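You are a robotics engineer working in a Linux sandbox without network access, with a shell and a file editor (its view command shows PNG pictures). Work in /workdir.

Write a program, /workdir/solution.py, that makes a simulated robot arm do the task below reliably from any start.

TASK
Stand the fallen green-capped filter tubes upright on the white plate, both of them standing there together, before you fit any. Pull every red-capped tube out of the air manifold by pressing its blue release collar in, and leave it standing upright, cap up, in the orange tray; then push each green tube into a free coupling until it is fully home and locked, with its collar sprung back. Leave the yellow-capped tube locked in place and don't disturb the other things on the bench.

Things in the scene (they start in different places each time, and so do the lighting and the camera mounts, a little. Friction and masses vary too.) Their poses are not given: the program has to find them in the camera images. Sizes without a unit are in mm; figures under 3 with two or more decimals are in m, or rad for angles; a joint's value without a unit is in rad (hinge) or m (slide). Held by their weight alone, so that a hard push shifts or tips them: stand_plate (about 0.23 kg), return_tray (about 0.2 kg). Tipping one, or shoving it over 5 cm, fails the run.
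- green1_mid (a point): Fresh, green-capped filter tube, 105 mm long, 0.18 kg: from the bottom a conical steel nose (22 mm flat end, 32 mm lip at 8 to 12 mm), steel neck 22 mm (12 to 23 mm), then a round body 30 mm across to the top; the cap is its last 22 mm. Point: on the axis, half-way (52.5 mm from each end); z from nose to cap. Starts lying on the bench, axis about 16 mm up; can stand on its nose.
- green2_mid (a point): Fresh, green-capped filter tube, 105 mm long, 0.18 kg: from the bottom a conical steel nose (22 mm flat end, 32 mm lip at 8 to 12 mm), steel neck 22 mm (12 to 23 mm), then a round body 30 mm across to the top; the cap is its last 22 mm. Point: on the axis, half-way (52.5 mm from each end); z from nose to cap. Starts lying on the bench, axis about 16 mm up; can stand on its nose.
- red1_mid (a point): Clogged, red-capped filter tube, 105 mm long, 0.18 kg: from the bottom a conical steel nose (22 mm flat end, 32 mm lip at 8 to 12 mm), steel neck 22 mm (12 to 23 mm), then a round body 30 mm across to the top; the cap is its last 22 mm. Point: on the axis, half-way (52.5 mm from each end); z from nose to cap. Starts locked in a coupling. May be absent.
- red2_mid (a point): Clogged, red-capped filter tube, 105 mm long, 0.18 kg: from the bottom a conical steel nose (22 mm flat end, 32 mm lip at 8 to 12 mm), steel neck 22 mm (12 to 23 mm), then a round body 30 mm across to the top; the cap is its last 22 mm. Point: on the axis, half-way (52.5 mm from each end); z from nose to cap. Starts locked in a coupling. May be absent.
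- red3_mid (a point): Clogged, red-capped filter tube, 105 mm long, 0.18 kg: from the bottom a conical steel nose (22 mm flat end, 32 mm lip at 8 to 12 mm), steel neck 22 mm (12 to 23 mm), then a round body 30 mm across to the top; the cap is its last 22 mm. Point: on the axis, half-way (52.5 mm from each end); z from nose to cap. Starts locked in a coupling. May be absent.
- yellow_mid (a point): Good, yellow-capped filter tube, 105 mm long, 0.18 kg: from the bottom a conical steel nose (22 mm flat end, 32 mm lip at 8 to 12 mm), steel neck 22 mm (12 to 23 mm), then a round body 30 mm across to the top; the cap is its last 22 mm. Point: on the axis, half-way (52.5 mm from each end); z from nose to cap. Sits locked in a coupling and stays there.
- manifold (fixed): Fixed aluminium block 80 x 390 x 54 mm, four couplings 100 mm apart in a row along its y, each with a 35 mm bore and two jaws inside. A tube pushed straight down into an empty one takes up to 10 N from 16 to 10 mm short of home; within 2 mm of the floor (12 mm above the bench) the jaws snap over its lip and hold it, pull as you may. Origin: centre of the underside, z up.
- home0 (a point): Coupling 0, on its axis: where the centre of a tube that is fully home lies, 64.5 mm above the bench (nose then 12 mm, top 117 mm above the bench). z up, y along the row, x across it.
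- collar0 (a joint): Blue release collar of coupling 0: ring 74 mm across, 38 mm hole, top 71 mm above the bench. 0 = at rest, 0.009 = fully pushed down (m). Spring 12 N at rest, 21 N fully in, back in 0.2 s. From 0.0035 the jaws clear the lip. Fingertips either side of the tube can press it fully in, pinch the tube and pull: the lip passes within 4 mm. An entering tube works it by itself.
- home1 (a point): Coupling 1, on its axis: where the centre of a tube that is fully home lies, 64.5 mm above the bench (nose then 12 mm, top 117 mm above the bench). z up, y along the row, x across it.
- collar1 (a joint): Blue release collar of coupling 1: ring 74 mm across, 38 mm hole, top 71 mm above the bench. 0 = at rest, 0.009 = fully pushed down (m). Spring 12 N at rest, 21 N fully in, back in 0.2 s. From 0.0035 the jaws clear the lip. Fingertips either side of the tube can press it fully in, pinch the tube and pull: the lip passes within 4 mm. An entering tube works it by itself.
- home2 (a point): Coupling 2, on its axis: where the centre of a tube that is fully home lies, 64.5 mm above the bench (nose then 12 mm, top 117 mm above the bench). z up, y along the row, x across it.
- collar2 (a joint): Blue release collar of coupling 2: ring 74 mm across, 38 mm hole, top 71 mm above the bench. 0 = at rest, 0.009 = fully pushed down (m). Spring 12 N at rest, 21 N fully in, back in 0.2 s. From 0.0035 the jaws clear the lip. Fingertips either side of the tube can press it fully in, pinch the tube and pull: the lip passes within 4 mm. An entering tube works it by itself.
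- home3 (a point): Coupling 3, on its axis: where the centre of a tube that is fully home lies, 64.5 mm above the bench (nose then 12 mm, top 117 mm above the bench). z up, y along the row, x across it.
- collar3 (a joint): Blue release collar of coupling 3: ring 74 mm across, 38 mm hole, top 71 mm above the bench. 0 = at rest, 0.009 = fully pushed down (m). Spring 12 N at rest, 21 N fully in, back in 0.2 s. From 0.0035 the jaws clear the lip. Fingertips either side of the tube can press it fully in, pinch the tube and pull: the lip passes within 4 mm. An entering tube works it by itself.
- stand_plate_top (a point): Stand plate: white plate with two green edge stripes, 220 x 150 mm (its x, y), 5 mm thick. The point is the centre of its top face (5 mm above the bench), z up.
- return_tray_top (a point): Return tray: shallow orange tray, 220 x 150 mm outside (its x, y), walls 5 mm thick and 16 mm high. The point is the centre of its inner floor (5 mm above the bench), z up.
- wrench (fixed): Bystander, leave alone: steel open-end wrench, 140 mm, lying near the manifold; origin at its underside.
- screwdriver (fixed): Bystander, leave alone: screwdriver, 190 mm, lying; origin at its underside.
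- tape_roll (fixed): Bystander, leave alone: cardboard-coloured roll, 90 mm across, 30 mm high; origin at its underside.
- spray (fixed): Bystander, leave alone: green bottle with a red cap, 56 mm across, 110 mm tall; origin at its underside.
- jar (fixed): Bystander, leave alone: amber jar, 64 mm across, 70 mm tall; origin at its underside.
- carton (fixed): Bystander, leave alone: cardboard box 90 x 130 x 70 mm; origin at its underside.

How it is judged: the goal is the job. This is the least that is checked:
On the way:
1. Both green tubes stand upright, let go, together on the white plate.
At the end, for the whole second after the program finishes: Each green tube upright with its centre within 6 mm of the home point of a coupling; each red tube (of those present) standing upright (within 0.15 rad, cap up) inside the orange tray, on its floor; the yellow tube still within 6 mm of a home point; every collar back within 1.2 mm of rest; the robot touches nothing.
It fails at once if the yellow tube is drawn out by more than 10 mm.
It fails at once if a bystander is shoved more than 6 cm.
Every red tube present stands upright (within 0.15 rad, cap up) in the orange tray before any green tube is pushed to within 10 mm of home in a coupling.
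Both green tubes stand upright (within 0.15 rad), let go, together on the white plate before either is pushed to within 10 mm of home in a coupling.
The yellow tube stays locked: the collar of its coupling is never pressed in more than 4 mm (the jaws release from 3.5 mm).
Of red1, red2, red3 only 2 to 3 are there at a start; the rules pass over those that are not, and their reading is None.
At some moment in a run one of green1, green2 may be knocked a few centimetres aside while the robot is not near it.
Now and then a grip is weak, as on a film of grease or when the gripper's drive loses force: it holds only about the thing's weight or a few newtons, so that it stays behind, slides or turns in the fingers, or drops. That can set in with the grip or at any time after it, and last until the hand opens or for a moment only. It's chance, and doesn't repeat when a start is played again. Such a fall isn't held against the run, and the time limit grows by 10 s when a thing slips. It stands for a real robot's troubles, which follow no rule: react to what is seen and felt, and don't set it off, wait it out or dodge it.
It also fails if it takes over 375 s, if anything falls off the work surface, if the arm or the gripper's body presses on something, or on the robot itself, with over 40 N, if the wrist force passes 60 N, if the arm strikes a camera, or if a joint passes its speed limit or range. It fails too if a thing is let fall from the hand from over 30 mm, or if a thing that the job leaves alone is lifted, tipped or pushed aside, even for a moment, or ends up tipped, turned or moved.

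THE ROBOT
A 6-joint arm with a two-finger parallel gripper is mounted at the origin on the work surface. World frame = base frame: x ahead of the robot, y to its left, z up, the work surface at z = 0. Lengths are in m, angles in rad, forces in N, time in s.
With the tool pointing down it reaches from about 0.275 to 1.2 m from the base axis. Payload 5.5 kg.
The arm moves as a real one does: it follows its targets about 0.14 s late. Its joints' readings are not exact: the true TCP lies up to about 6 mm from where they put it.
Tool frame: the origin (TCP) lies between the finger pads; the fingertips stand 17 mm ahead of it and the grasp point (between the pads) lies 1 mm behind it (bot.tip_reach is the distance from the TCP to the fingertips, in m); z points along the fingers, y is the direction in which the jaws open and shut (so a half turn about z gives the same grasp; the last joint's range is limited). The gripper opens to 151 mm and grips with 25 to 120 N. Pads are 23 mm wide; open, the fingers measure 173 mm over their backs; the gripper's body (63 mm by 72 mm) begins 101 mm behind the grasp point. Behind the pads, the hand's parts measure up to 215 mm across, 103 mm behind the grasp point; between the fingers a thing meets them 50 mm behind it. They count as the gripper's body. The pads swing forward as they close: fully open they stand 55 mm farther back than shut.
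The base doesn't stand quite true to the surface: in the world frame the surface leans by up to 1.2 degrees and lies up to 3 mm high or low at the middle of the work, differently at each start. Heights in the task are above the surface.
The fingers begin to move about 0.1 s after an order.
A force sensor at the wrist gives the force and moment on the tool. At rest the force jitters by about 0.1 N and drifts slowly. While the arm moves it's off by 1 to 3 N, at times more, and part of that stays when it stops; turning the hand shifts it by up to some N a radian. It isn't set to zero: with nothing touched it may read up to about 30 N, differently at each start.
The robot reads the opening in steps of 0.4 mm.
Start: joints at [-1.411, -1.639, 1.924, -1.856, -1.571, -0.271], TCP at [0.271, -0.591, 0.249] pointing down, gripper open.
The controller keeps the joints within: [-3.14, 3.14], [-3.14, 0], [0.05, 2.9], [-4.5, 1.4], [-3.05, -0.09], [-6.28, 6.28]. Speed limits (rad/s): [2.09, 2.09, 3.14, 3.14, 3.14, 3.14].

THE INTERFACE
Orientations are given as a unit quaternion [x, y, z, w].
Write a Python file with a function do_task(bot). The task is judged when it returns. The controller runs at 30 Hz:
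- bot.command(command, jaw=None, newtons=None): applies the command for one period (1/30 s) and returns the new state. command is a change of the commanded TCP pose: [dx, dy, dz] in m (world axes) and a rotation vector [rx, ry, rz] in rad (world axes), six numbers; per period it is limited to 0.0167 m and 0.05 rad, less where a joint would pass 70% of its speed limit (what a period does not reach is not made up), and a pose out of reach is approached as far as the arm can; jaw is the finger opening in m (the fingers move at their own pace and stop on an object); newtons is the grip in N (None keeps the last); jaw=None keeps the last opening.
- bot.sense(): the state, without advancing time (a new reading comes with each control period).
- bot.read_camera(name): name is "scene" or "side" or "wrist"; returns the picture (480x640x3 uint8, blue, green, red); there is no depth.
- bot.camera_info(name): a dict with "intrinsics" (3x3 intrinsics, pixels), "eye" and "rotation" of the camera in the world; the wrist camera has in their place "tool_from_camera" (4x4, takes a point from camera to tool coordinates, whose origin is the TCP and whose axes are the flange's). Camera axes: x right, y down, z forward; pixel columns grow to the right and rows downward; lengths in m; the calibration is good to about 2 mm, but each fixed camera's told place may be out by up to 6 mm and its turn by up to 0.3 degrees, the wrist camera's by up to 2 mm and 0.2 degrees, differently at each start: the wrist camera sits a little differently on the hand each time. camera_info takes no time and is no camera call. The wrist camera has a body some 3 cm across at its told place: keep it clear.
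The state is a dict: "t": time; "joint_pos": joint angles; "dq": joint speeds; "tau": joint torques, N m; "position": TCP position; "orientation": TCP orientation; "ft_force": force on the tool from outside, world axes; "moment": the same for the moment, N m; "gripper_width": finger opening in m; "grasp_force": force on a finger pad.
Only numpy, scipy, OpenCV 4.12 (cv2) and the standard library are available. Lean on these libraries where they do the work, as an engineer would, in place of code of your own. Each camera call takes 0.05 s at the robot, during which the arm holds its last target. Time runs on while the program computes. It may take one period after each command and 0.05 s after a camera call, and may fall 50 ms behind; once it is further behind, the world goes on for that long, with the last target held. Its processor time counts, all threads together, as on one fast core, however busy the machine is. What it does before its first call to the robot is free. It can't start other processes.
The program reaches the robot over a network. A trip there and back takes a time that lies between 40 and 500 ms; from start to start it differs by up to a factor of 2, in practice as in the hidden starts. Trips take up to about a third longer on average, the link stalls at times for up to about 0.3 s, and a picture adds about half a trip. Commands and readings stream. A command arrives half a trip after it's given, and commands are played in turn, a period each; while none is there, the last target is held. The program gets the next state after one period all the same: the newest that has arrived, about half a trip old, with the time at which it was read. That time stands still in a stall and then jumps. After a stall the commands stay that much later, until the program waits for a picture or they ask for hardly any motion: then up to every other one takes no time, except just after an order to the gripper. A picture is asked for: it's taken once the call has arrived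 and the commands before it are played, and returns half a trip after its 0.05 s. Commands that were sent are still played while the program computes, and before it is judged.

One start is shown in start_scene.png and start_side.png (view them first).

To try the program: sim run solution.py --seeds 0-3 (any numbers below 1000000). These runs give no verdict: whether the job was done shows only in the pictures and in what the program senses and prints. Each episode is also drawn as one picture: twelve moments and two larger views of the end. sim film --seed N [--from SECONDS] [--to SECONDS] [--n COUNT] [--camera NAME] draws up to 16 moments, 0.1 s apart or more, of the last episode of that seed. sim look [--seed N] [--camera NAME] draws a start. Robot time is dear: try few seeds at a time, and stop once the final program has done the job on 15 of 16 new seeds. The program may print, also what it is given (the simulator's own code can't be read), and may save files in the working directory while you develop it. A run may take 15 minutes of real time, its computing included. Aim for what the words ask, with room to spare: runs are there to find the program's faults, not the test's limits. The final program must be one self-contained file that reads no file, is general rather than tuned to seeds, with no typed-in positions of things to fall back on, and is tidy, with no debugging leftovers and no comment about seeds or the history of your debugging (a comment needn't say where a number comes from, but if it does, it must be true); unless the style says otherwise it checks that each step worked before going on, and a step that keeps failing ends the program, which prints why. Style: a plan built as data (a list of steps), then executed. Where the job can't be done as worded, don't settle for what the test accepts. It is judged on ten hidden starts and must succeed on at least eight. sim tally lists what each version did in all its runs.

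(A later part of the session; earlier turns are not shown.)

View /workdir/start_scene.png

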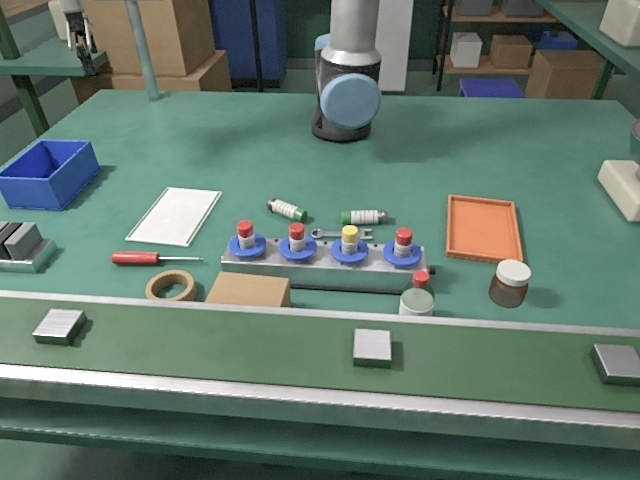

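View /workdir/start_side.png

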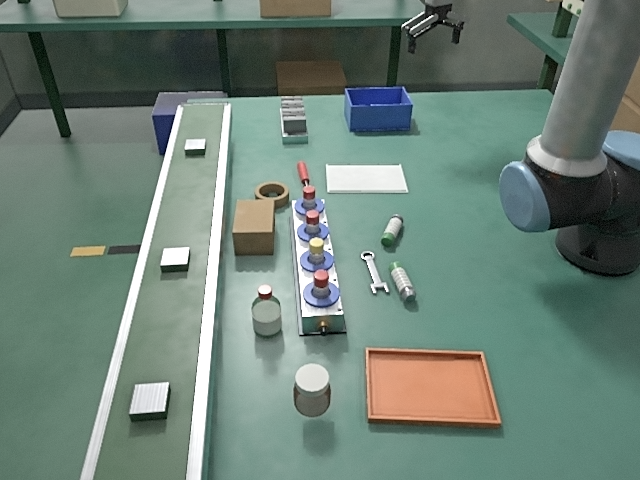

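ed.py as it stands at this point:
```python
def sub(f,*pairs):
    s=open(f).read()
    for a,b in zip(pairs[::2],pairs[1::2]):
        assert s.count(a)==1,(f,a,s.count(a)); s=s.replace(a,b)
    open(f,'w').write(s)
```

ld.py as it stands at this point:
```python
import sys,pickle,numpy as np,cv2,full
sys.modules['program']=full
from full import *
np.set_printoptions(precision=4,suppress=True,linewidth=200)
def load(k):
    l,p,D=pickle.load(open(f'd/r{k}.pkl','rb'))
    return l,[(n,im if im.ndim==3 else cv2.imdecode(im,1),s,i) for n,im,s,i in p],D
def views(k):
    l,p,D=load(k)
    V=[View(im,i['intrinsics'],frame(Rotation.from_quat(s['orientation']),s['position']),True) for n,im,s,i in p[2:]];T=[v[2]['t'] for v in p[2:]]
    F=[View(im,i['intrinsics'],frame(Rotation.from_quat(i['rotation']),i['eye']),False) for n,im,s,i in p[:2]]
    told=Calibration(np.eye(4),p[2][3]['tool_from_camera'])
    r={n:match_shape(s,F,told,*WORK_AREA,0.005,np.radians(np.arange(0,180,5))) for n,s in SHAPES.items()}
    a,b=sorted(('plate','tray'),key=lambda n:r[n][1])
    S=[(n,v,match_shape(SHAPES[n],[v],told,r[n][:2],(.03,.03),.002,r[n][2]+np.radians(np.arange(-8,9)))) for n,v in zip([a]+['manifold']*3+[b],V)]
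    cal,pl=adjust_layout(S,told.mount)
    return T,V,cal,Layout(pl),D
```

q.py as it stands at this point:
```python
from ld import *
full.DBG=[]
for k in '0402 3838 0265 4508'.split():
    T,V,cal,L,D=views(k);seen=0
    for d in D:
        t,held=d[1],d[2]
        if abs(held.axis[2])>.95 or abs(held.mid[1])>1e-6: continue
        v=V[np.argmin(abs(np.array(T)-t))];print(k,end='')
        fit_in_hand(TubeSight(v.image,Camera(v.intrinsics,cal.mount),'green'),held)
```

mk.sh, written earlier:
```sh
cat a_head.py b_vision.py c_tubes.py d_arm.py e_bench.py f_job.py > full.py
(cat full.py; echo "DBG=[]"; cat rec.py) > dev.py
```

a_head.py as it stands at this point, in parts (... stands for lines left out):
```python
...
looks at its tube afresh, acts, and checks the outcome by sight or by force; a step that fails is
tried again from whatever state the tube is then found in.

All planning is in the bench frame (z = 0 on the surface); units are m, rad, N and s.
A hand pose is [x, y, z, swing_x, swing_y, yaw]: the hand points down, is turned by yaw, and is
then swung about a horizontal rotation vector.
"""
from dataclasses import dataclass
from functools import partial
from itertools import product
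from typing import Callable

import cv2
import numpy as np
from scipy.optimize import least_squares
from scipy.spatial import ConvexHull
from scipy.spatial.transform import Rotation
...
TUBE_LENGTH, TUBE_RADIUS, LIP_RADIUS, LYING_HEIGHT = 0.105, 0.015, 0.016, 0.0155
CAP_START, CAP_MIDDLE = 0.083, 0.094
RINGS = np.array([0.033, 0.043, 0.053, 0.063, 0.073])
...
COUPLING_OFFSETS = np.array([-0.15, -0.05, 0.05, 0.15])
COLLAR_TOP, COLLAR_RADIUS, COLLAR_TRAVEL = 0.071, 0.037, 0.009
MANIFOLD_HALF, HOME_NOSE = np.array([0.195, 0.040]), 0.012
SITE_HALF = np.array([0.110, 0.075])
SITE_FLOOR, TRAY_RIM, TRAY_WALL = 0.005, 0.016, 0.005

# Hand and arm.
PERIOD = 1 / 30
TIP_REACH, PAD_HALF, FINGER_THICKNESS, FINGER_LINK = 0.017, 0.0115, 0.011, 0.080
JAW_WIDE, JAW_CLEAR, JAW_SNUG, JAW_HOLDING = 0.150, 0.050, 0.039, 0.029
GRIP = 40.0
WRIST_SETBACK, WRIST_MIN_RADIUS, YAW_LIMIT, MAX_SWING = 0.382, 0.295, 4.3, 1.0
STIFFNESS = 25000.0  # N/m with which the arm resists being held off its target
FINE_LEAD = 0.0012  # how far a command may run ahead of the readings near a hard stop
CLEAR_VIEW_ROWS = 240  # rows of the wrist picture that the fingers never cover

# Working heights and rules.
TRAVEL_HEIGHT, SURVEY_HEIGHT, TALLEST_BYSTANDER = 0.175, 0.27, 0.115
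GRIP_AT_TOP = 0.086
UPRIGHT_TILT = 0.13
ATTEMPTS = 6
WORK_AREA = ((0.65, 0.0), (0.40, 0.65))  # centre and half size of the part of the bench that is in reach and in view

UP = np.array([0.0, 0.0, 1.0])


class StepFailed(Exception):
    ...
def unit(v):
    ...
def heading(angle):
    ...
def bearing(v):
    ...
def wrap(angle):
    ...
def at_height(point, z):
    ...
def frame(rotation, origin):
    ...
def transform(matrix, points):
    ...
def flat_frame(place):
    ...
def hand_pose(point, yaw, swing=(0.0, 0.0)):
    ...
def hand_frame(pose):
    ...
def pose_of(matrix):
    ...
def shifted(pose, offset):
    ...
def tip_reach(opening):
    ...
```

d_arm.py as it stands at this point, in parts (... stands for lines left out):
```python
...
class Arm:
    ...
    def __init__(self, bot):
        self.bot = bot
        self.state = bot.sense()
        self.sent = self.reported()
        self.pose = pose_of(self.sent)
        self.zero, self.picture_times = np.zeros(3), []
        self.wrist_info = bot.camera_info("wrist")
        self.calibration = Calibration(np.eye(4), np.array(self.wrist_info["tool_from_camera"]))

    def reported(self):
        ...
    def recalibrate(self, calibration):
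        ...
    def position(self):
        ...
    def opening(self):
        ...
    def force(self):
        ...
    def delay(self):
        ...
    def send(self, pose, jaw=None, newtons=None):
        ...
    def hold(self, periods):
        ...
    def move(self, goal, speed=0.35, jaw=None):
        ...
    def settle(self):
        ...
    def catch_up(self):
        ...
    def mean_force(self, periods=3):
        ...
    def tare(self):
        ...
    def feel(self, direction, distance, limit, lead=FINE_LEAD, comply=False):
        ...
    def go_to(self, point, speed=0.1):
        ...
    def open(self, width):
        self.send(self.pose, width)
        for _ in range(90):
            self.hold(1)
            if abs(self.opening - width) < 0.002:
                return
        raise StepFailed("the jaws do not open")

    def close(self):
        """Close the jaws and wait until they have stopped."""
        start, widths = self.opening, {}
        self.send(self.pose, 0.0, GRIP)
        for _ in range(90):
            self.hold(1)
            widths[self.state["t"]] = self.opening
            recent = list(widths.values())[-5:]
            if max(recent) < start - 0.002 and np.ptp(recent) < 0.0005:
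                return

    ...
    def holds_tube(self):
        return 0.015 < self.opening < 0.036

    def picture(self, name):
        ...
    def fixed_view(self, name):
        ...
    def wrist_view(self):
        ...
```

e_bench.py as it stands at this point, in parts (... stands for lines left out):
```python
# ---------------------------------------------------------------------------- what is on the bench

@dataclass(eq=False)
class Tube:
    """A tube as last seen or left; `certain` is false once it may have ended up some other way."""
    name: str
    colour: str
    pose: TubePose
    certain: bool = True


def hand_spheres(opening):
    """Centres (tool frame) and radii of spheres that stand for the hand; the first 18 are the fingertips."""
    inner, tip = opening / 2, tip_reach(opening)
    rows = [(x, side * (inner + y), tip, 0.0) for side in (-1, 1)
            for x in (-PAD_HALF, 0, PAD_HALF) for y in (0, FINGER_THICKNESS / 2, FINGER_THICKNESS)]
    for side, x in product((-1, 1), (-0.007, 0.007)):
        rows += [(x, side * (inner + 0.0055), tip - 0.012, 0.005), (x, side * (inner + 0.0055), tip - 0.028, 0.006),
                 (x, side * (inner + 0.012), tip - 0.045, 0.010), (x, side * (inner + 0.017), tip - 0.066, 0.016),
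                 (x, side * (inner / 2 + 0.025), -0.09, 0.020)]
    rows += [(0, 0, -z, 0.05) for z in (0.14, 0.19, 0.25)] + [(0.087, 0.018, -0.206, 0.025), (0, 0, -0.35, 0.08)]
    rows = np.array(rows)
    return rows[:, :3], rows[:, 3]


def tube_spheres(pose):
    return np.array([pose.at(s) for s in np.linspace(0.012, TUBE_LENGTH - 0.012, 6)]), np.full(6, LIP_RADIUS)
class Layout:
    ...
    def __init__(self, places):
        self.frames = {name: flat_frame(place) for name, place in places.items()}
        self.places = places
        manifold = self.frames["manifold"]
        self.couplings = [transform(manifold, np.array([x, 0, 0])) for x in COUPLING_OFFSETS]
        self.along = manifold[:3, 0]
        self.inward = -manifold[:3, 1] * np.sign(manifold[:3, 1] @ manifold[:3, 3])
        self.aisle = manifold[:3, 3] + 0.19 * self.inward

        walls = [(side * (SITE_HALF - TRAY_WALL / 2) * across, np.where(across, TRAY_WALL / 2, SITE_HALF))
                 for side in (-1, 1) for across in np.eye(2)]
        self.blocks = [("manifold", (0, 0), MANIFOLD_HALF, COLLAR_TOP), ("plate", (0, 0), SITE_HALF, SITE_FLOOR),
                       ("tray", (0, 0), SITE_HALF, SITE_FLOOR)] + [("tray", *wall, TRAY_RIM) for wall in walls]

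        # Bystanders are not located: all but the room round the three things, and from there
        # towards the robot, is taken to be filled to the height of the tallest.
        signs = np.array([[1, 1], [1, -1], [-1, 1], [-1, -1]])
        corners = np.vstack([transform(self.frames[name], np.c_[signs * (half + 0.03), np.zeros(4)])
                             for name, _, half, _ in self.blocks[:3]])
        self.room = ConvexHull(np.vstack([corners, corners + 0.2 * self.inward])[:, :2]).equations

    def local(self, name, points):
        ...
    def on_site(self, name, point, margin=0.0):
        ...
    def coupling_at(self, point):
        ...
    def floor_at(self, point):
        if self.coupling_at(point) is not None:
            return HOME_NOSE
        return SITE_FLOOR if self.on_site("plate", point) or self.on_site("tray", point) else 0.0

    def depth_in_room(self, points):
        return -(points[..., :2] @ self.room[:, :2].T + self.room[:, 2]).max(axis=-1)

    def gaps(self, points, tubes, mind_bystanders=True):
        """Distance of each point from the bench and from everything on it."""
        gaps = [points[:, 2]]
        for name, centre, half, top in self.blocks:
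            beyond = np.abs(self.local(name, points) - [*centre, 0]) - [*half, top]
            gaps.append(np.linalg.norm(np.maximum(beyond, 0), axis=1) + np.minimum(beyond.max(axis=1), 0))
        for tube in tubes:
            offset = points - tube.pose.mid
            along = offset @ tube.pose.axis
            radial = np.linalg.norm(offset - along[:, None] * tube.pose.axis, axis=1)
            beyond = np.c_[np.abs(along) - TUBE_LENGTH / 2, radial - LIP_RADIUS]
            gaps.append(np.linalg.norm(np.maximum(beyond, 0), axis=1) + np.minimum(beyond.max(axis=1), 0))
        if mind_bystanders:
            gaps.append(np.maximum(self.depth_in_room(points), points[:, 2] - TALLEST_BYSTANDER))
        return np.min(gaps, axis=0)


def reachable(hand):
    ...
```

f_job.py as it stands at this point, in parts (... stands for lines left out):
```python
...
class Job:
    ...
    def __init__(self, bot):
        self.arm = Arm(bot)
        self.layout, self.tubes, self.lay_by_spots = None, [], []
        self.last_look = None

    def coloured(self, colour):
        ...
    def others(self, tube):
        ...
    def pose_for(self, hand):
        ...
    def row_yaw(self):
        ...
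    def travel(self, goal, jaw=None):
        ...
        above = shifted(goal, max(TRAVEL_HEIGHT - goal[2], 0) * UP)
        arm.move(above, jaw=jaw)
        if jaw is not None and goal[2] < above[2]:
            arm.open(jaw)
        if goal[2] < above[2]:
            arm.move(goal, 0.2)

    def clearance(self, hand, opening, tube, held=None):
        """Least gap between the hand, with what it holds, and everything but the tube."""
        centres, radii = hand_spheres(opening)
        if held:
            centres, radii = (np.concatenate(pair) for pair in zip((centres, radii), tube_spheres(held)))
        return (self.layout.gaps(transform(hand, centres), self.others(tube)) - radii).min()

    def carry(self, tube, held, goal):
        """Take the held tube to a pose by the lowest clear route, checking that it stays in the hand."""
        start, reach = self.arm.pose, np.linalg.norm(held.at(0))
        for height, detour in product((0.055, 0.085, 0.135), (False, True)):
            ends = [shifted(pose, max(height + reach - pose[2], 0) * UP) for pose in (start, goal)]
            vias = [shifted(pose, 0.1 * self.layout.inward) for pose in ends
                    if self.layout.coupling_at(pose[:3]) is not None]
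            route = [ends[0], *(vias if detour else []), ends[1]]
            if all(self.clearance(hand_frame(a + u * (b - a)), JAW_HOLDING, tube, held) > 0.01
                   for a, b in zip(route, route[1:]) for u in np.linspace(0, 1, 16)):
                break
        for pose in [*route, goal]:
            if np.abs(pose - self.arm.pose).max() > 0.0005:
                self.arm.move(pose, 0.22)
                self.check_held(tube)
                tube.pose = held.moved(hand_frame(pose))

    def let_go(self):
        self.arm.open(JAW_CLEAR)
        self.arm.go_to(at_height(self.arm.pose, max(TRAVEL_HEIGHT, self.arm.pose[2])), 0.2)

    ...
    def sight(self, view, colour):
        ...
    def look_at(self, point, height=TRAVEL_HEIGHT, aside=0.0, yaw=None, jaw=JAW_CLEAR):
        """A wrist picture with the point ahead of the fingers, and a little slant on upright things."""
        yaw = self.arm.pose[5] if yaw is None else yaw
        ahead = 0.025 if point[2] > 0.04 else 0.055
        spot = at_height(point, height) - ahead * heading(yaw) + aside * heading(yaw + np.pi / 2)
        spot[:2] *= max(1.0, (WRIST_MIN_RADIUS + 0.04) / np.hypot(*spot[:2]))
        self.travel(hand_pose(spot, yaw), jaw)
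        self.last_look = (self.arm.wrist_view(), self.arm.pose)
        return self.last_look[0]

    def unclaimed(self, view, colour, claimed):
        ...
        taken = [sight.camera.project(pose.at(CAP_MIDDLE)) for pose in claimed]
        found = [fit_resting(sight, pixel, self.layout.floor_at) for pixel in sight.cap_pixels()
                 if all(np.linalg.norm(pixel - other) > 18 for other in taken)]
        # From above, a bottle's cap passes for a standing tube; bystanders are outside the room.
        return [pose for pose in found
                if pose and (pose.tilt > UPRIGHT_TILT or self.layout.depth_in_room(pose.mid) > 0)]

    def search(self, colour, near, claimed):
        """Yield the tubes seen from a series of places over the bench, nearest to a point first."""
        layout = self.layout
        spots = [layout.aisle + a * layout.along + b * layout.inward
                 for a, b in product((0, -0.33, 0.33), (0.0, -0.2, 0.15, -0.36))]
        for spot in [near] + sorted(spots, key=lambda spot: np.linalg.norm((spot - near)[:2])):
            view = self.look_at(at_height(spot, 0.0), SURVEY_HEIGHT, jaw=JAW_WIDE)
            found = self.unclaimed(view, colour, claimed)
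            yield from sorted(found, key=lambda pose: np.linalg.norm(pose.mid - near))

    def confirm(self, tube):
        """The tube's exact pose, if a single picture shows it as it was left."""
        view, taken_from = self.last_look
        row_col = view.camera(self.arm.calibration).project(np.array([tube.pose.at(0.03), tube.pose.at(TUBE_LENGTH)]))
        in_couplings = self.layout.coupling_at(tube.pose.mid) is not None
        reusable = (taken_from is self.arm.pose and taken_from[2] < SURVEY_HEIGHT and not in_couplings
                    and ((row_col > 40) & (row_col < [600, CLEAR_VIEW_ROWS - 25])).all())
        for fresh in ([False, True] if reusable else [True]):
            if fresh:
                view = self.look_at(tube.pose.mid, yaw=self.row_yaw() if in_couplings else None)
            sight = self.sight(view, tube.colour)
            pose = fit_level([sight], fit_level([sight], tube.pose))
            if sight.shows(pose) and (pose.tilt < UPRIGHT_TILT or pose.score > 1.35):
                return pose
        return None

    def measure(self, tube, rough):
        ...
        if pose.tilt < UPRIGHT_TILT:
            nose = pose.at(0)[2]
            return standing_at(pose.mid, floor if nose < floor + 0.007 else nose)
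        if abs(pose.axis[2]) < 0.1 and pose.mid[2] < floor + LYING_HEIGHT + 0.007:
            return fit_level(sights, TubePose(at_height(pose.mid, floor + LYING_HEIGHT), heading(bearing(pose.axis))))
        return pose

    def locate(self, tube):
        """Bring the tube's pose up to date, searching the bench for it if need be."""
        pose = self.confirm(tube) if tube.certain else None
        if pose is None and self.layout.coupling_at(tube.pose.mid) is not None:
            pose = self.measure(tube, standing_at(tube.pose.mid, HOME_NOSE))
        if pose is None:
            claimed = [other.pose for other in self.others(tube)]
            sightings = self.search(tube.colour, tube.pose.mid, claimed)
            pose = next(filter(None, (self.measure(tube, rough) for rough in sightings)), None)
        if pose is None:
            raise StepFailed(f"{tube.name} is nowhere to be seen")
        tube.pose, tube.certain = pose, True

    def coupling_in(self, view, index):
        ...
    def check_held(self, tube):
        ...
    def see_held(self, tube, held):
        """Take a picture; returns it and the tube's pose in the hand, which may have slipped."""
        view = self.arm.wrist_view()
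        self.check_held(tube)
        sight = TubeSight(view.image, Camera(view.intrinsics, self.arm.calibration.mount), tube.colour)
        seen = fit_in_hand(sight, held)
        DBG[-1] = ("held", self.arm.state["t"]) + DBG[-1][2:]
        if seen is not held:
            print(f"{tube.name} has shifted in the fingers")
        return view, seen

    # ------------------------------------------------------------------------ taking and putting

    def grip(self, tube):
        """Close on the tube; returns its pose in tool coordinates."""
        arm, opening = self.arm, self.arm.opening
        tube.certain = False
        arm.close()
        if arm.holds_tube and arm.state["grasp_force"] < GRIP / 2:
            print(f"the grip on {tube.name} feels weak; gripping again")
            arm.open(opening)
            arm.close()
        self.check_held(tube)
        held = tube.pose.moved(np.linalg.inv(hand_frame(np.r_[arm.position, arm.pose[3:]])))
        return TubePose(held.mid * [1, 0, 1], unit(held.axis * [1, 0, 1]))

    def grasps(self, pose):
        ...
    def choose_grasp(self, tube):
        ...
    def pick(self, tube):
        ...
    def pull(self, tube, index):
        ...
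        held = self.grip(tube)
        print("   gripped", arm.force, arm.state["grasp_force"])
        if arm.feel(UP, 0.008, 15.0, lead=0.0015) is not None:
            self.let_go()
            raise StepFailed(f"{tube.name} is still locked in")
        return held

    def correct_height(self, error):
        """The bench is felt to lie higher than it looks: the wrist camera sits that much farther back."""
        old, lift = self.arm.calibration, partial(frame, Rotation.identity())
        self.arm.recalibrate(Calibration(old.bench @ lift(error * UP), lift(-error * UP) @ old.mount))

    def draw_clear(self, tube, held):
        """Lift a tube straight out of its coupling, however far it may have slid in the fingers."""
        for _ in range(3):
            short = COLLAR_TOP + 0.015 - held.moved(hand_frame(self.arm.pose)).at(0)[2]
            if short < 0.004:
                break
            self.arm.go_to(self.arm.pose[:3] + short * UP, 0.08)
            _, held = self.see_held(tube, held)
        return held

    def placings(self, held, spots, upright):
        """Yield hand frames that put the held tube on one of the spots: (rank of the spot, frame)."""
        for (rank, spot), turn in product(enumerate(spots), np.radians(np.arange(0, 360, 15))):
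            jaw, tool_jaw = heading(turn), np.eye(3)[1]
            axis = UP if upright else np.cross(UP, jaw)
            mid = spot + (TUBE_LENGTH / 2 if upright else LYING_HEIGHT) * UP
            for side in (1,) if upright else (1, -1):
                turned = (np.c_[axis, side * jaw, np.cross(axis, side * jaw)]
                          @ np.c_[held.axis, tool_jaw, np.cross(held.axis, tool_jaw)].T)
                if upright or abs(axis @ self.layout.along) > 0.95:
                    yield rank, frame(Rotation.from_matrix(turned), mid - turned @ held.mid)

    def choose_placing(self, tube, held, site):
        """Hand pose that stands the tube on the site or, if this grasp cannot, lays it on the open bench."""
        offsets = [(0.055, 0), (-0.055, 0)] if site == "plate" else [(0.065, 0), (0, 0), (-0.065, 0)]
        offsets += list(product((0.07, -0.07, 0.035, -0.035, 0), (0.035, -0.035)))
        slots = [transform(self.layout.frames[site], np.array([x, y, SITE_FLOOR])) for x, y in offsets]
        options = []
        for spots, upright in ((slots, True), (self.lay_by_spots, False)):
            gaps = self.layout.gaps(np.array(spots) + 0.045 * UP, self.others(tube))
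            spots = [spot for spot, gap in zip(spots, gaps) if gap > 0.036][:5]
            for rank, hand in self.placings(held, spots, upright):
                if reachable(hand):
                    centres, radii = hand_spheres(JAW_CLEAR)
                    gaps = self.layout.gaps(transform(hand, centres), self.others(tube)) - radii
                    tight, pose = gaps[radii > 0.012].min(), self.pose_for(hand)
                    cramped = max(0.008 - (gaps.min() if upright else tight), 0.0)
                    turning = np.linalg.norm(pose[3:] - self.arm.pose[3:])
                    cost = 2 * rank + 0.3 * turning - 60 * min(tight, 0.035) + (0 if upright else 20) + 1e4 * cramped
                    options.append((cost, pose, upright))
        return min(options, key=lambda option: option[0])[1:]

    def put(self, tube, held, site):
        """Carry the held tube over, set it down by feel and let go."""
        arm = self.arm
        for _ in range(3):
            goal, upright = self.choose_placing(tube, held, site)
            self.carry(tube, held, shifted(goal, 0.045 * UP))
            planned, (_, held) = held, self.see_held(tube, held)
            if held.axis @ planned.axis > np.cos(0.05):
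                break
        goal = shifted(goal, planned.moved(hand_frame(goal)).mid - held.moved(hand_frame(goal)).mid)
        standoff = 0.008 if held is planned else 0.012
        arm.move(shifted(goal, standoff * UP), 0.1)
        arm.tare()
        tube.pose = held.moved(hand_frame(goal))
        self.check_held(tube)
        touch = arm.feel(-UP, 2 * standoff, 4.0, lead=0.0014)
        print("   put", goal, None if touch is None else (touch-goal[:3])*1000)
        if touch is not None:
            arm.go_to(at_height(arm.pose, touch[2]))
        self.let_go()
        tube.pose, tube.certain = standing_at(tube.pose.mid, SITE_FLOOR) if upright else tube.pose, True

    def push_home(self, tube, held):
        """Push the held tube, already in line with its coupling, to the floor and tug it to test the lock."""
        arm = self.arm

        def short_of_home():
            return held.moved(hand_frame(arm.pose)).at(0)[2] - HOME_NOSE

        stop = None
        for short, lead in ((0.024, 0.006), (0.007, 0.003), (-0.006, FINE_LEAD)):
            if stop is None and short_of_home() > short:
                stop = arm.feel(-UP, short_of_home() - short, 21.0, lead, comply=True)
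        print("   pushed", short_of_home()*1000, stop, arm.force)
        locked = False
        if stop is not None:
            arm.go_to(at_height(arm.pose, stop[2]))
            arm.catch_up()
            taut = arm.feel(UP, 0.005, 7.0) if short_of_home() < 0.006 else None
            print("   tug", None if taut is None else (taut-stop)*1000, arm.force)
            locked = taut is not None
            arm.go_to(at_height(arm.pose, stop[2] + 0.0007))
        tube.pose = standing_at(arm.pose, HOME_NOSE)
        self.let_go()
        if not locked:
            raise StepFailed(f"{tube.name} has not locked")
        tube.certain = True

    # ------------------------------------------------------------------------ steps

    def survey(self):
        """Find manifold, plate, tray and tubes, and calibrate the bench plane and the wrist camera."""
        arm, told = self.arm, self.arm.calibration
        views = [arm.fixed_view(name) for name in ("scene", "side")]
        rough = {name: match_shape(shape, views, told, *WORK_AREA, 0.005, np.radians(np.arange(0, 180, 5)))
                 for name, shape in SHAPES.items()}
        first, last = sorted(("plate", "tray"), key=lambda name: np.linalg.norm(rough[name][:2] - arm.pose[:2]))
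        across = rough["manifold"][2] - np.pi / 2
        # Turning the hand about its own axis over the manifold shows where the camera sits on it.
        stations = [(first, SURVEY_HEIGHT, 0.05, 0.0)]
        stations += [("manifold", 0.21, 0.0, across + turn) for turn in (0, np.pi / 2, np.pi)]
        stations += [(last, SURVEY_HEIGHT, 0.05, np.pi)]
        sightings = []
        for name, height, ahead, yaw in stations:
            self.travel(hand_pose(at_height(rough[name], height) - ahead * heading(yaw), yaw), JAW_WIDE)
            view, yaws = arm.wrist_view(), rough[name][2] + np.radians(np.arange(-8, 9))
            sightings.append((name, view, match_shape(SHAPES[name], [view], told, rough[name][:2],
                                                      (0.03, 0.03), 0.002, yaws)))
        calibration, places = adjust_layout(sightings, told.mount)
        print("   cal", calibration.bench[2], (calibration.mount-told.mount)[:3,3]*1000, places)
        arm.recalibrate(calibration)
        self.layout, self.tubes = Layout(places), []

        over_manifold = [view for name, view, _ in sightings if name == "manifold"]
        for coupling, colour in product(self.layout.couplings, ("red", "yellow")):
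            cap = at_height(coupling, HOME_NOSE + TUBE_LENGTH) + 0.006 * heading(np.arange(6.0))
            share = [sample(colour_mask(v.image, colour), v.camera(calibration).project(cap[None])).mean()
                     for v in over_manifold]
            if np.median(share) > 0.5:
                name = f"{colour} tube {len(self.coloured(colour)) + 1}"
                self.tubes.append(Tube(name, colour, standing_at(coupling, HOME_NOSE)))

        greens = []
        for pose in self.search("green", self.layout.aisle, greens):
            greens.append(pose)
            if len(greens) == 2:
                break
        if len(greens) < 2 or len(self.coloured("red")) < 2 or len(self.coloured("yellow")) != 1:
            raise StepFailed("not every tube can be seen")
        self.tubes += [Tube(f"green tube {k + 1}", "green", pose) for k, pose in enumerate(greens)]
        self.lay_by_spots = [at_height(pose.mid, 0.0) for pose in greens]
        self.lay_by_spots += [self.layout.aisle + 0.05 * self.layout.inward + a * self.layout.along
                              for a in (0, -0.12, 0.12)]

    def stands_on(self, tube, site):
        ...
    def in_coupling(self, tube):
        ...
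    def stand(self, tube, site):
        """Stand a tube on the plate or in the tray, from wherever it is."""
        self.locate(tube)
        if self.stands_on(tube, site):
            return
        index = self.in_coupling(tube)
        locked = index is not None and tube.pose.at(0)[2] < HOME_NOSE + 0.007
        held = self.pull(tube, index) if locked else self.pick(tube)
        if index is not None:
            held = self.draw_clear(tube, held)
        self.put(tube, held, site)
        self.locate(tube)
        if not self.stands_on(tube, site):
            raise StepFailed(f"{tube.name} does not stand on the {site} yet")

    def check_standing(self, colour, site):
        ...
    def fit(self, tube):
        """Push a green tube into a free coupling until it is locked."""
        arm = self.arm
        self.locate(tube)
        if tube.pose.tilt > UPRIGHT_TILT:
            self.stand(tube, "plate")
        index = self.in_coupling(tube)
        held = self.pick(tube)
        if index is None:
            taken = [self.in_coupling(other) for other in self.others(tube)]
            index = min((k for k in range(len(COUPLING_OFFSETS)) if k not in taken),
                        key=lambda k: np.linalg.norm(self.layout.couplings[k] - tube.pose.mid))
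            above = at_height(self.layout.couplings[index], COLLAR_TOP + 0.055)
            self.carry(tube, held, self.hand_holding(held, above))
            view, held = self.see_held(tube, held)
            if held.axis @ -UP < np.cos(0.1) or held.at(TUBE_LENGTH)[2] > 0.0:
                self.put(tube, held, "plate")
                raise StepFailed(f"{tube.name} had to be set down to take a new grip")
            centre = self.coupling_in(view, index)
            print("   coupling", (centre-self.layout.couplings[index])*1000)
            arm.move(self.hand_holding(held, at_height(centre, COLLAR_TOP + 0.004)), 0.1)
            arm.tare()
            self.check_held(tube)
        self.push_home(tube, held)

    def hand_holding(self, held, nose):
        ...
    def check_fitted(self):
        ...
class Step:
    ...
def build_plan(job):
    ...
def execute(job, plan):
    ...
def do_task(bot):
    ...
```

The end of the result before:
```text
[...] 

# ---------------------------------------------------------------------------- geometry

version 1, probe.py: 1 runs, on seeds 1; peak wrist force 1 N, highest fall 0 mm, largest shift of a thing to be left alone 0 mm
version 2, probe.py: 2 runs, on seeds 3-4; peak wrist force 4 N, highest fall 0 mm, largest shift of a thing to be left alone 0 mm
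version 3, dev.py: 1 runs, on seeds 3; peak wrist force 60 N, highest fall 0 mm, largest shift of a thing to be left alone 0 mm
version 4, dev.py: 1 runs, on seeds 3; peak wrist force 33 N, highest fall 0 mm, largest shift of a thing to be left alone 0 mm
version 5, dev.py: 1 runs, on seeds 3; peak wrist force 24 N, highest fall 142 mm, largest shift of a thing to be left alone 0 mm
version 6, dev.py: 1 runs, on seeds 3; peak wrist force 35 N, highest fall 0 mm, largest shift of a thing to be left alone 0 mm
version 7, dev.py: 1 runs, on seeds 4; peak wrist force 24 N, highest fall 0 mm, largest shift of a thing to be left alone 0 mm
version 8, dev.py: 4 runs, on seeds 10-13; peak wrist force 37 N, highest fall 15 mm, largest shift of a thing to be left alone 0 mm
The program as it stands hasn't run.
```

```bash
cd /workdir; python3 - <<'E'
from ed import sub
def between(f,a,b,new):
    s=open(f).read(); i=s.index(a); j=s.index(b,i); open(f,'w').write(s[:i]+new+s[j:])
sub('a_head.py',"JAW_WIDE, JAW_CLEAR, JAW_SNUG, JAW_HOLDING = 0.150, 0.050, 0.039, 0.029\n",
"JAW_WIDE, JAW_CLEAR, JAW_SNUG = 0.150, 0.050, 0.039\nSPAN_ACROSS, SPAN_ENDWISE = 0.029, 0.104  # jaw openings with a tube held by its sides, or by its ends\n",
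"from dataclasses","from collections import deque\nfrom dataclasses","ATTEMPTS = 6","ATTEMPTS = 7",
"GRIP_AT_TOP = 0.086","HOVER = 0.055  # height above its destination at which a carried tube is looked at\nGRIP_AT_TOP = 0.086")
sub('d_arm.py',"self.zero, self.picture_times = np.zeros(3), []","self.zero, self.picture_times, self.span = np.zeros(3), [], SPAN_ACROSS",
'''    def close(self):
        """Close the jaws and wait until they have stopped."""
        start, widths = self.opening, {}
''','''    def close(self, span):
        """Close the jaws on something of a given width and wait until they have stopped."""
        start, widths, self.span = self.opening, {}, span
''',"return 0.015 < self.opening < 0.036","return self.span / 2 < self.opening < self.span + 0.007")
sub('e_bench.py',"; the first 18 are the fingertips.","; the fingertips are points.",
"def hand_spheres(opening):",'''@dataclass
class Grasp:
    hand: np.ndarray
    opening: float
    span: float
    depth: float = None  # least reach of the fingertips below a fallen tube's axis

    @property
    def swing(self):
        """How far the fingertips advance as the jaws close."""
        return tip_reach(self.span) - tip_reach(self.opening)

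    def spheres(self):
        """Spheres for the hand both open and closed, with the fingertips equally far in."""
        (wide, radii), (closed, _) = hand_spheres(self.opening), hand_spheres(self.span)
        return transform(self.hand, np.vstack([wide + self.swing * UP, closed])), np.tile(radii, 2)


def hand_spheres(opening):''',
"        self.aisle = manifold[:3, 3] + 0.19 * self.inward\n","        self.aisle = manifold[:3, 3] + 0.2 * self.inward\n",
"    def gaps(self, points, tubes, mind_bystanders=True):",'''    def bystander_gaps(self, points):
        return np.maximum(self.depth_in_room(points), points[:, 2] - TALLEST_BYSTANDER)

    def bare_floor(self, image, camera):
        """Mask of the pixels of a wrist picture that show bench, plate or tray."""
        mask = colour_mask(image, "bench")
        for name in ("plate", "tray"):
            outline = camera.project(transform(self.frames[name], SHAPES[name].points))
            inside = cv2.fillConvexPoly(np.zeros_like(mask), cv2.convexHull(np.int32(outline)), 1)
            mask = np.maximum(mask, inside * colour_mask(image, SHAPES[name].colour))
        mask[CLEAR_VIEW_ROWS:] = 0
        return cv2.morphologyEx(mask, cv2.MORPH_CLOSE, np.ones((7, 7)))

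    def gaps(self, points, tubes, mind_bystanders=True):''',
"gaps.append(np.maximum(self.depth_in_room(points), points[:, 2] - TALLEST_BYSTANDER))","gaps.append(self.bystander_gaps(points))",
"""        # Bystanders are not located: all but the room round the three things, and from there
        # towards the robot, is taken to be filled to the height of the tallest.""",
"""        # The room is the bench round these three things and from there towards the robot. Outside
        # it, whatever has not been seen to be empty counts as filled to the tallest bystander's height.""")
F='f_job.py'
sub(F,"""        self.layout, self.tubes, self.lay_by_spots = None, [], []
        self.last_look = None
""","""        self.layout, self.tubes = None, []
        self.views, self.looked_from = deque(maxlen=4), None
""",
'''    def clearance(self, hand, opening, tube, held=None):
        """Least gap between the hand, with what it holds, and everything but the tube."""
        centres, radii = hand_spheres(opening)
        if held:
            centres, radii = (np.concatenate(pair) for pair in zip((centres, radii), tube_spheres(held)))
''','''    def clearance(self, hand, tube, held):
        """Least gap between the hand, with the tube it holds, and everything else."""
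        centres, radii = map(np.concatenate, zip(hand_spheres(self.arm.span), tube_spheres(held)))
''',"u * (b - a)), JAW_HOLDING, tube, held)","u * (b - a)), tube, held)",
"product((0.055, 0.085, 0.135)","product((HOVER, 0.085, 0.135)",
"        self.arm.open(JAW_CLEAR)\n","        self.arm.open(self.arm.span + JAW_CLEAR - SPAN_ACROSS)\n",
"""        self.last_look = (self.arm.wrist_view(), self.arm.pose)
        return self.last_look[0]
""","""        self.views.append(self.arm.wrist_view())
        self.looked_from = self.arm.pose
        return self.views[-1]

    def seen_empty(self, centres, radii):
        \"\"\"Whether bare floor was seen behind every one of these spheres in the latest pictures.\"\"\"
        points = centres[:, None] + (radii + 0.003)[:, None, None] * heading(np.arange(6.0) * np.pi / 3)
        cameras = [view.camera(self.arm.calibration) for view in self.views]
        bare = [sample(self.layout.bare_floor(view.image, camera), camera.project(points)) > 0.5
                for view, camera in zip(self.views, cameras)]
        return np.any(bare, axis=0).all()
""",
"    def search(self",'''    def notice_strays(self, view, tube):
        """Note a fallen tube seen where none was known; returns whether there was one."""
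        loose = [other for other in self.coloured(tube.colour) if other is not tube and self.in_coupling(other) is None]
        for pose in self.unclaimed(view, tube.colour, [known.pose for known in self.coloured(tube.colour)]):
            if loose and pose.tilt > UPRIGHT_TILT and np.linalg.norm(pose.mid - tube.pose.mid) > 0.025:
                stray = min(loose, key=lambda other: np.linalg.norm(other.pose.mid - pose.mid))
                print(f"{stray.name} has moved")
                stray.pose = pose
                return True
        return False

    def search(self''',
"        view, taken_from = self.last_look\n","        view = self.views[-1]\n",
"(taken_from is self.arm.pose and taken_from[2] < SURVEY_HEIGHT and","(self.looked_from is self.arm.pose and self.arm.pose[2] < SURVEY_HEIGHT and",
"row_col = view","pixels = view","((row_col > 40) & (row_col <","((pixels > 40) & (pixels <",
"""            claimed = [other.pose for other in self.others(tube)]
            sightings = self.search(tube.colour, tube.pose.mid, claimed)
            pose = next(filter(None, (self.measure(tube, rough) for rough in sightings)), None)
        if pose is None:
            raise StepFailed(f"{tube.name} is nowhere to be seen")
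""","""            pose = self.find(tube)
""",
"    def locate(self",'''    def find(self, tube):
        """Search the bench for a tube and measure it, following it if it is still rolling."""
        claimed = [other.pose for other in self.others(tube)]
        for rough in self.search(tube.colour, tube.pose.mid, claimed):
            for _ in range(3):
                pose = self.measure(tube, rough)
                if pose:
                    return pose
                rough = next(iter(self.unclaimed(self.views[-1], tube.colour, claimed)), None)
                if rough is None:
                    break
        raise StepFailed(f"{tube.name} is nowhere to be seen")

    def locate(self''',
"""        sight = TubeSight(view.image, Camera(""","""        if self.arm.span == SPAN_ENDWISE:
            return view, held
        sight = TubeSight(view.image, Camera(""")
between(F,"    def grip(self","    def correct_height",'''    def grip(self, tube, span):
        """Close on the tube; returns its pose in tool coordinates."""
        arm, opening = self.arm, self.arm.opening
        tube.certain = False
        arm.close(span)
        if arm.holds_tube and arm.state["grasp_force"] < GRIP / 2:
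            print(f"the grip on {tube.name} feels weak; gripping again")
            arm.open(opening)
            arm.close(span)
        self.check_held(tube)
        held = tube.pose.moved(np.linalg.inv(hand_frame(np.r_[arm.position, arm.pose[3:]])))
        squared_up = held.axis * ([1, 0, 1] if span == SPAN_ACROSS else [0, 1, 0])
        return TubePose(held.mid * [1, 0, 1], unit(squared_up))

    def grasps(self, pose):
        """Yield ways to grasp a tube, best first."""
        def hand_at(point, jaw, fingers):
            return frame(Rotation.from_matrix(np.c_[np.cross(jaw, fingers), jaw, fingers]), point)

        openings = (JAW_CLEAR, JAW_SNUG)
        if pose.tilt < UPRIGHT_TILT:
            for turn, opening in product(np.radians([0, 30, -30, 60, -60, 90]), openings):
                yield Grasp(hand_frame(hand_pose(pose.at(GRIP_AT_TOP), self.arm.pose[5] + turn)), opening, SPAN_ACROSS)
            return

        # The hand leans so as to share the tube's tilt between picking it up and standing it up.
        # Where there is no room for that it points straight down, and the tube is first laid aside.
        across = unit(np.cross(UP, pose.axis))
        for angle, depth in [(pose.tilt / 2, 0.008), (pose.tilt / 2 + 0.1, 0.008), (pose.tilt, 0.002)]:
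            fingers = Rotation.from_rotvec(-angle * across).apply(-pose.axis)
            places = (0.055, 0.068, 0.044) if angle > 0.5 else (GRIP_AT_TOP,)
            for side, from_nose, opening in product((1, -1), places, openings):
                yield Grasp(hand_at(pose.at(from_nose), side * across, fingers), opening, SPAN_ACROSS, depth)

        # A tube that lies close alongside something is taken by its ends, leaning away from it.
        if abs(pose.axis[2]) < 0.3:
            sides = sorted((1, -1), key=lambda side: side * heading(self.arm.pose[5] - np.pi / 2) @ -pose.axis)
            for roll, side in product((0, 0.3, -0.3, 0.55, -0.55), sides):
                fingers = Rotation.from_rotvec(roll * pose.axis).apply(np.cross(across, pose.axis))
                point = pose.mid + (TUBE_RADIUS - tip_reach(SPAN_ENDWISE)) * fingers
                yield Grasp(hand_at(point, side * pose.axis, fingers), SPAN_ENDWISE + 0.018, SPAN_ENDWISE, 0.003)

    def raised_clear(self, grasp, tube, margin):
        """Raise a grasp until it and the way in are clear; returns whether it still holds the tube then."""
        centres, radii = grasp.spheres()
        most = 0.0 if grasp.depth is None else tube.pose.mid[2] - centres[radii == 0, 2].min() - grasp.depth
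        if tube.pose.axis[2] > 0.3:
            most = 0.0
        centres = np.vstack([centres - back * grasp.hand[:3, 2] for back in (0, 0.02, 0.04, 0.065)])
        radii = np.tile(radii, 4)
        needed = radii + np.where(radii > 0.012, 0.008 + margin, margin)
        for rise in np.arange(0, most + 1e-6, 0.001):
            raised = centres + rise * UP
            if (self.layout.gaps(raised, self.others(tube), mind_bystanders=False) >= needed).all():
                grasp.hand[2, 3] += rise
                unknown = self.layout.bystander_gaps(raised) < needed
                return not unknown.any() or self.seen_empty(raised[unknown], radii[unknown])
        return False

    def choose_grasp(self, tube):
        for margin in (0.0035, 0.001):
            for grasp in self.grasps(tube.pose):
                if reachable(grasp.hand) and self.raised_clear(grasp, tube, margin):
                    return grasp
        tube.certain = False
        raise StepFailed(f"there is no room to grasp {tube.name}")

    def pick(self, tube):
        """Grasp a loose tube, standing or fallen; returns its pose in tool coordinates."""
        arm, grasp = self.arm, self.choose_grasp(tube)
        fingers, goal = grasp.hand[:3, 2], self.pose_for(grasp.hand)
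        self.travel(shifted(goal, -0.065 * fingers), grasp.opening)
        if tube.pose.tilt < UPRIGHT_TILT:
            arm.move(goal, 0.1)
            arm.tare()
            return self.grip(tube, grasp.span)

        view = arm.wrist_view()
        sight = self.sight(view, tube.colour)
        seen = fit_level([sight], tube.pose)
        print("   hover", tube.pose, (seen.mid-tube.pose.mid)*1000, round(seen.score,2), grasp.opening, goal)
        if not sight.shows(seen):
            tube.certain = False
            raise StepFailed(f"{tube.name} has moved")
        centres, radii = grasp.spheres()
        on_bare_floor = self.seen_empty(centres[:len(radii) // 2][radii[:len(radii) // 2] == 0], np.zeros(1))
        goal, tube.pose = shifted(goal, seen.mid - tube.pose.mid), seen

        # Feel for the floor with the open fingers, from higher up if something lies in their way.
        # Then back off by as much as they will advance in closing.
        short = 0.003 if on_bare_floor else 0.015
        arm.move(shifted(goal, -0.04 * fingers), 0.15)
        arm.move(shifted(goal, (grasp.swing - short) * fingers), 0.1)
        arm.tare()
        touch = None if on_bare_floor else arm.feel(fingers, short - 0.003, 5.0)
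        if touch is None:
            touch = arm.feel(-UP, 0.012, 5.0)
        print("   touched", on_bare_floor, None if touch is None else (touch-goal[:3])*1000)
        arm.go_to(goal[:3] if touch is None else touch + 0.0015 * UP - grasp.swing * fingers)
        arm.hold(5)
        return self.grip(tube, grasp.span)

    def unlock(self, tube, index):
        """Press the collar in with the fingertips and pinch the tube; returns its pose in tool coordinates."""
        arm, centre = self.arm, self.coupling_in(self.views[-1], index)
        on_collar, swing = COLLAR_TOP + tip_reach(JAW_SNUG), tip_reach(SPAN_ACROSS) - tip_reach(JAW_SNUG)
        self.travel(hand_pose(at_height(centre, on_collar + 0.006), self.row_yaw()), JAW_SNUG)
        arm.tare()
        touch = arm.feel(-UP, 0.012, 6.0, lead=0.0035)
        if touch is None:
            touch = at_height(centre, on_collar)
        # A half-drawn tube holds the collar partly in, so the end of its travel is approached by feel.
        pressed = touch[2] - COLLAR_TRAVEL + swing - 0.0005
        arm.go_to(at_height(centre, max(pressed + 0.001, on_collar - 0.006)), 0.02)
        arm.catch_up()
        stop = arm.feel(-UP, arm.pose[2] - pressed, 26.0, lead=0.0018)
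        print("   collar", (touch[2]-on_collar)*1000, stop, arm.force)
        if stop is not None:
            arm.go_to(at_height(centre, stop[2] + swing - 0.0005))
            arm.catch_up()
        elif arm.force[2] < 12.0:
            raise StepFailed("the collar is not where it was seen")
        else:
            self.correct_height(touch[2] - on_collar)
        tube.pose = standing_at(centre, HOME_NOSE)
        return self.grip(tube, SPAN_ACROSS)

''')
sub(F,'''        """Lift a tube straight out of its coupling, however far it may have slid in the fingers."""
''','''        """Lift a tube straight out of its coupling, however far it may have slid in the fingers."""
        if self.arm.feel(UP, 0.008, 15.0, lead=0.0015) is not None:
            self.let_go()
            tube.pose, tube.certain = standing_at(tube.pose.mid, HOME_NOSE), True
            raise StepFailed(f"{tube.name} is still locked in")
''')
between(F,"    def placings(self","    def choose_placing",'''    def placings(self, held, spots, upright):
        """Yield hand frames that put the held tube on one of the spots: (rank of the spot, frame)."""
        kept_level = np.eye(3)[1 if self.arm.span == SPAN_ACROSS else 0]
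        in_tool = np.c_[held.axis, kept_level, np.cross(held.axis, kept_level)]
        if upright:
            attitudes = [(UP, heading(turn)) for turn in np.radians(np.arange(0, 360, 15))]
        else:
            attitudes = [(a * self.layout.along, b * self.layout.inward) for a, b in product((1, -1), repeat=2)]
        for (rank, spot), (axis, level) in product(enumerate(spots), attitudes):
            turned = np.c_[axis, level, np.cross(axis, level)] @ in_tool.T
            mid = spot + (TUBE_LENGTH / 2 if upright else LYING_HEIGHT) * UP
            yield rank, frame(Rotation.from_matrix(turned), mid - turned @ held.mid)

''')
sub(F,"""        options = []
        for spots, upright in ((slots, True), (self.lay_by_spots, False)):
""","""        lay_bys = [self.layout.aisle + a * self.layout.inward + b * self.layout.along
                   for a, b in product((0.01, 0.08), (0, -0.13, 0.13))]
        options = []
        for spots, upright in ((slots, True), (lay_bys, False)):
""","""            gaps = self.layout.gaps(np.array(spots) + 0.045 * UP, self.others(tube))
            spots = [spot for spot, gap in zip(spots, gaps) if gap > 0.036][:5]
""","""            spots = [spot for spot in spots if self.vacant(spot, tube, 0.036 if upright else 0.07)][:5] or spots
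""","centres, radii = hand_spheres(JAW_CLEAR)","centres, radii = hand_spheres(self.arm.span + JAW_CLEAR - SPAN_ACROSS)",
"    def choose_placing(self",'''    def vacant(self, spot, tube, radius):
        return all((np.linalg.norm((tube_spheres(other.pose)[0] - spot)[:, :2], axis=1) > radius + LIP_RADIUS).all()
                   for other in self.others(tube))

    def choose_placing(self''',
"""            self.carry(tube, held, shifted(goal, 0.045 * UP))
            planned, (_, held) = held, self.see_held(tube, held)
            if held.axis @ planned.axis > np.cos(0.05):
""","""            self.carry(tube, held, shifted(goal, HOVER * UP))
            planned, (view, held) = held, self.see_held(tube, held)
            tube.pose = held.moved(hand_frame(arm.pose))
            if not self.notice_strays(view, tube) and held.axis @ planned.axis > np.cos(0.05):
""",
"""        tube.pose, tube.certain = standing_at(tube.pose.mid, SITE_FLOOR) if upright else tube.pose, True
""","""        tube.certain = True
        if not upright:
            raise StepFailed(f"{tube.name} was laid aside, to be taken with a better grip")
        tube.pose = standing_at(tube.pose.mid, SITE_FLOOR)
""","(-0.006, FINE_LEAD))","(-0.009, FINE_LEAD))",
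"""        locked = False
        if stop is not None:
            arm.go_to(at_height(arm.pose, stop[2]))
            arm.catch_up()
            taut = arm.feel(UP, 0.005, 7.0) if short_of_home() < 0.006 else None
            print("   tug", None if taut is None else (taut-stop)*1000, arm.force)
            locked = taut is not None
""","""        locked = False
        if stop is not None:
            arm.go_to(at_height(arm.pose, stop[2]))
            arm.catch_up()
            locked = short_of_home() < 0.008 and arm.feel(UP, 0.005, 7.0) is not None
""",
"""        self.lay_by_spots = [at_height(pose.mid, 0.0) for pose in greens]
        self.lay_by_spots += [self.layout.aisle + 0.05 * self.layout.inward + a * self.layout.along
                              for a in (0, -0.12, 0.12)]
""","","HOME_NOSE + 0.007\n        held = self.pull(tube, index) if","HOME_NOSE + 0.009\n        held = self.unlock(tube, index) if",
"at_height(self.layout.couplings[index], COLLAR_TOP + 0.055)","at_height(self.layout.couplings[index], COLLAR_TOP + HOVER)",
"""        self.locate(tube)
        if self.stands_on(tube, site):
            return
""","""        self.locate(tube)
        if self.stands_on(tube, site):
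            return
        self.notice_strays(self.views[-1], tube)
""")
E
sh mk.sh; cat > q.py <<'E'
from ld import *
import time
T,V,cal,L,D=views('0402')
class A: pass
j=Job.__new__(Job);j.arm=A();j.arm.calibration=cal;j.arm.pose=hand_pose([.5,0,.175],1.57);j.layout=L;j.views=[V[-1]];j.arm.span=SPAN_ACROSS
j.tubes=[Tube('r','red',standing_at(c,.012)) for c in L.couplings]
p=j.unclaimed(V[-1],'green',[])[0];print(p,L.local('manifold',p.mid))
def tr(p):
    tb=Tube('g','green',p);t=time.process_time()
    try:
        g=j.choose_grasp(tb);j.arm.span=g.span;h=p.moved(np.linalg.inv(g.hand));print(pose_of(g.hand).round(3),g.opening,h.mid.round(4),end=' ')
        h.axis=unit(h.axis*([1,0,1] if g.span==SPAN_ACROSS else [0,1,0]));print(j.choose_placing(tb,h,'plate'),round(time.process_time()-t,2))
    except StepFailed as e: print(e,round(time.process_time()-t,2))
tr(p)
M=L.frames['manifold'][:3,3]
for d,a in ((.057,0),(.065,0),(.08,.4),(.1,.8),(.097,1.57),(.097,-1.57),(.13,0)):
    print(d,a,end=': ');tr(TubePose(M+d*L.inward+.0155*UP,np.cos(a)*L.along+np.sin(a)*L.inward))
for x,y,a in ((0,0,0),(0,0,1.57),(0,.054,0),(.088,0,1.57),(.05,.054,0),(0,.03,.6),(0,.092,0)):
    print('tray',x,y,a,end=': ');tr(TubePose(np.array([x,y,.0205 if y<.08 else .0155]),heading(np.array(a*1.))).moved(L.frames['tray']))
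for tl in (.3,.6,1.0):
    ax=np.cos(tl)*UP-np.sin(tl)*L.inward;print('lean',tl,end=': ');tr(TubePose(M+(.056+.06*np.tan(tl))*L.inward+.011*np.sin(tl)*UP+.0525*ax,ax))
E
python3 q.py
```

```text
TubePose(mid=array([ 0.5598, -0.0667,  0.0155]), axis=array([0.2079, 0.9781, 0.    ]), score=np.float64(1.7489683032035828)) [-0.0992  0.0907  0.0155]
[ 0.56  -0.067  0.001  0.    -0.     2.932] 0.122 [-0.      0.     -0.0142] (array([ 0.4494,  0.0424,  0.0013,  0.    , -0.    ,  3.0556]), False) 0.23
0.057 0: [ 0.607  0.029  0.003 -0.026 -0.299  3.056] 0.122 [ 0.0012 -0.     -0.0134] (array([ 0.4506,  0.0423,  0.0021,  0.    , -0.    ,  3.0556]), False) 0.56
0.065 0: [ 0.599  0.03   0.005 -0.026 -0.299  3.056] 0.122 [ 0.0018  0.     -0.0115] (array([ 0.4512,  0.0423,  0.004 ,  0.    , -0.    ,  3.0556]), False) 0.27
0.08 0.4: there is no room to grasp g 0.6
0.1 0.8: [ 0.557  0.035  0.024 -0.594 -0.514 -0.857] 0.05 [-0.0039  0.      0.0074] (array([ 0.5565, -0.3665,  0.06  , -0.7854, -0.    ,  1.5708]), True) 0.06
0.097 1.57: [ 0.56   0.033  0.024 -0.068 -0.782 -0.087] 0.05 [-0.0039 -0.      0.0074] (array([ 0.5565, -0.3665,  0.06  , -0.7854, -0.    ,  1.5708]), True) 0.06
0.097 -1.57: [ 0.565  0.032  0.02  -0.    -0.     3.056] 0.05 [0.0025 0.     0.004 ] (array([ 0.4492,  0.0399,  0.0195, -0.    ,  0.    ,  1.4848]), False) 0.16
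0.13 0: [ 0.529  0.038  0.024 -0.782  0.067 -1.657] 0.05 [-0.0039 -0.      0.0074] (array([ 0.5565, -0.3665,  0.06  , -0.7854, -0.    ,  1.5708]), True) 0.06
tray 0 0 0: [ 0.496  0.356  0.029 -0.073  0.681 -3.034] 0.05 [-0.0116  0.      0.0008] (array([ 0.5544, -0.3668,  0.049 , -0.8552, -0.2292,  1.8326]), True) 0.23
tray 0 0 1.57: [ 0.505  0.359  0.025  0.     0.    -1.464] 0.05 [0.0025 0.     0.004 ] (array([ 0.4492,  0.0399,  0.0195, -0.    ,  0.    ,  1.4848]), False) 0.28
tray 0 0.054 0: [ 0.499  0.41   0.007  0.    -0.     1.678] 0.122 [ 0.      0.     -0.0132] (array([ 0.4494,  0.0424,  0.0023,  0.    , -0.    ,  3.0556]), False) 0.24
tray 0.088 0 1.57: [ 0.592  0.368  0.034  0.     0.    -1.464] 0.05 [ 0.0025 -0.      0.013 ] (array([ 0.4492,  0.0399,  0.0285, -0.    ,  0.    ,  1.4848]), False) 0.46
tray 0.05 0.054 0: [ 0.551  0.416  0.034  0.    -0.    -3.034] 0.039 [0.0025 0.     0.013 ] (array([ 0.4492,  0.0399,  0.0285, -0.    ,  0.    ,  1.4848]), False) 0.47
tray 0 0.03 0.6: [ 0.503  0.388  0.025 -0.     0.    -2.434] 0.039 [ 0.0025 -0.      0.004 ] (array([ 0.4492,  0.0399,  0.0195,  0.    , -0.    ,  1.4848]), False) 0.28
tray 0 0.092 0: [0.494 0.453 0.005 0.298 0.032 1.678] 0.122 [-0.0018 -0.     -0.0115] (array([ 0.4477,  0.0426,  0.004 ,  0.    , -0.    ,  3.0556]), False) 0.26
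lean 0.3: there is no room to grasp g 0.02
lean 0.6: [0.593 0.03  0.052 0.    0.    3.056] 0.05 [0.0014 0.     0.0021] (array([ 0.5565, -0.3745,  0.06  , -0.6   , -0.    ,  1.5708]), True) 0.06
lean 1.0: [0.556 0.033 0.039 0.034 0.399 3.056] 0.05 [0.0014 0.     0.0021] (array([ 0.5565, -0.3745,  0.06  , -0.6   , -0.    ,  1.5708]), True) 0.06
```

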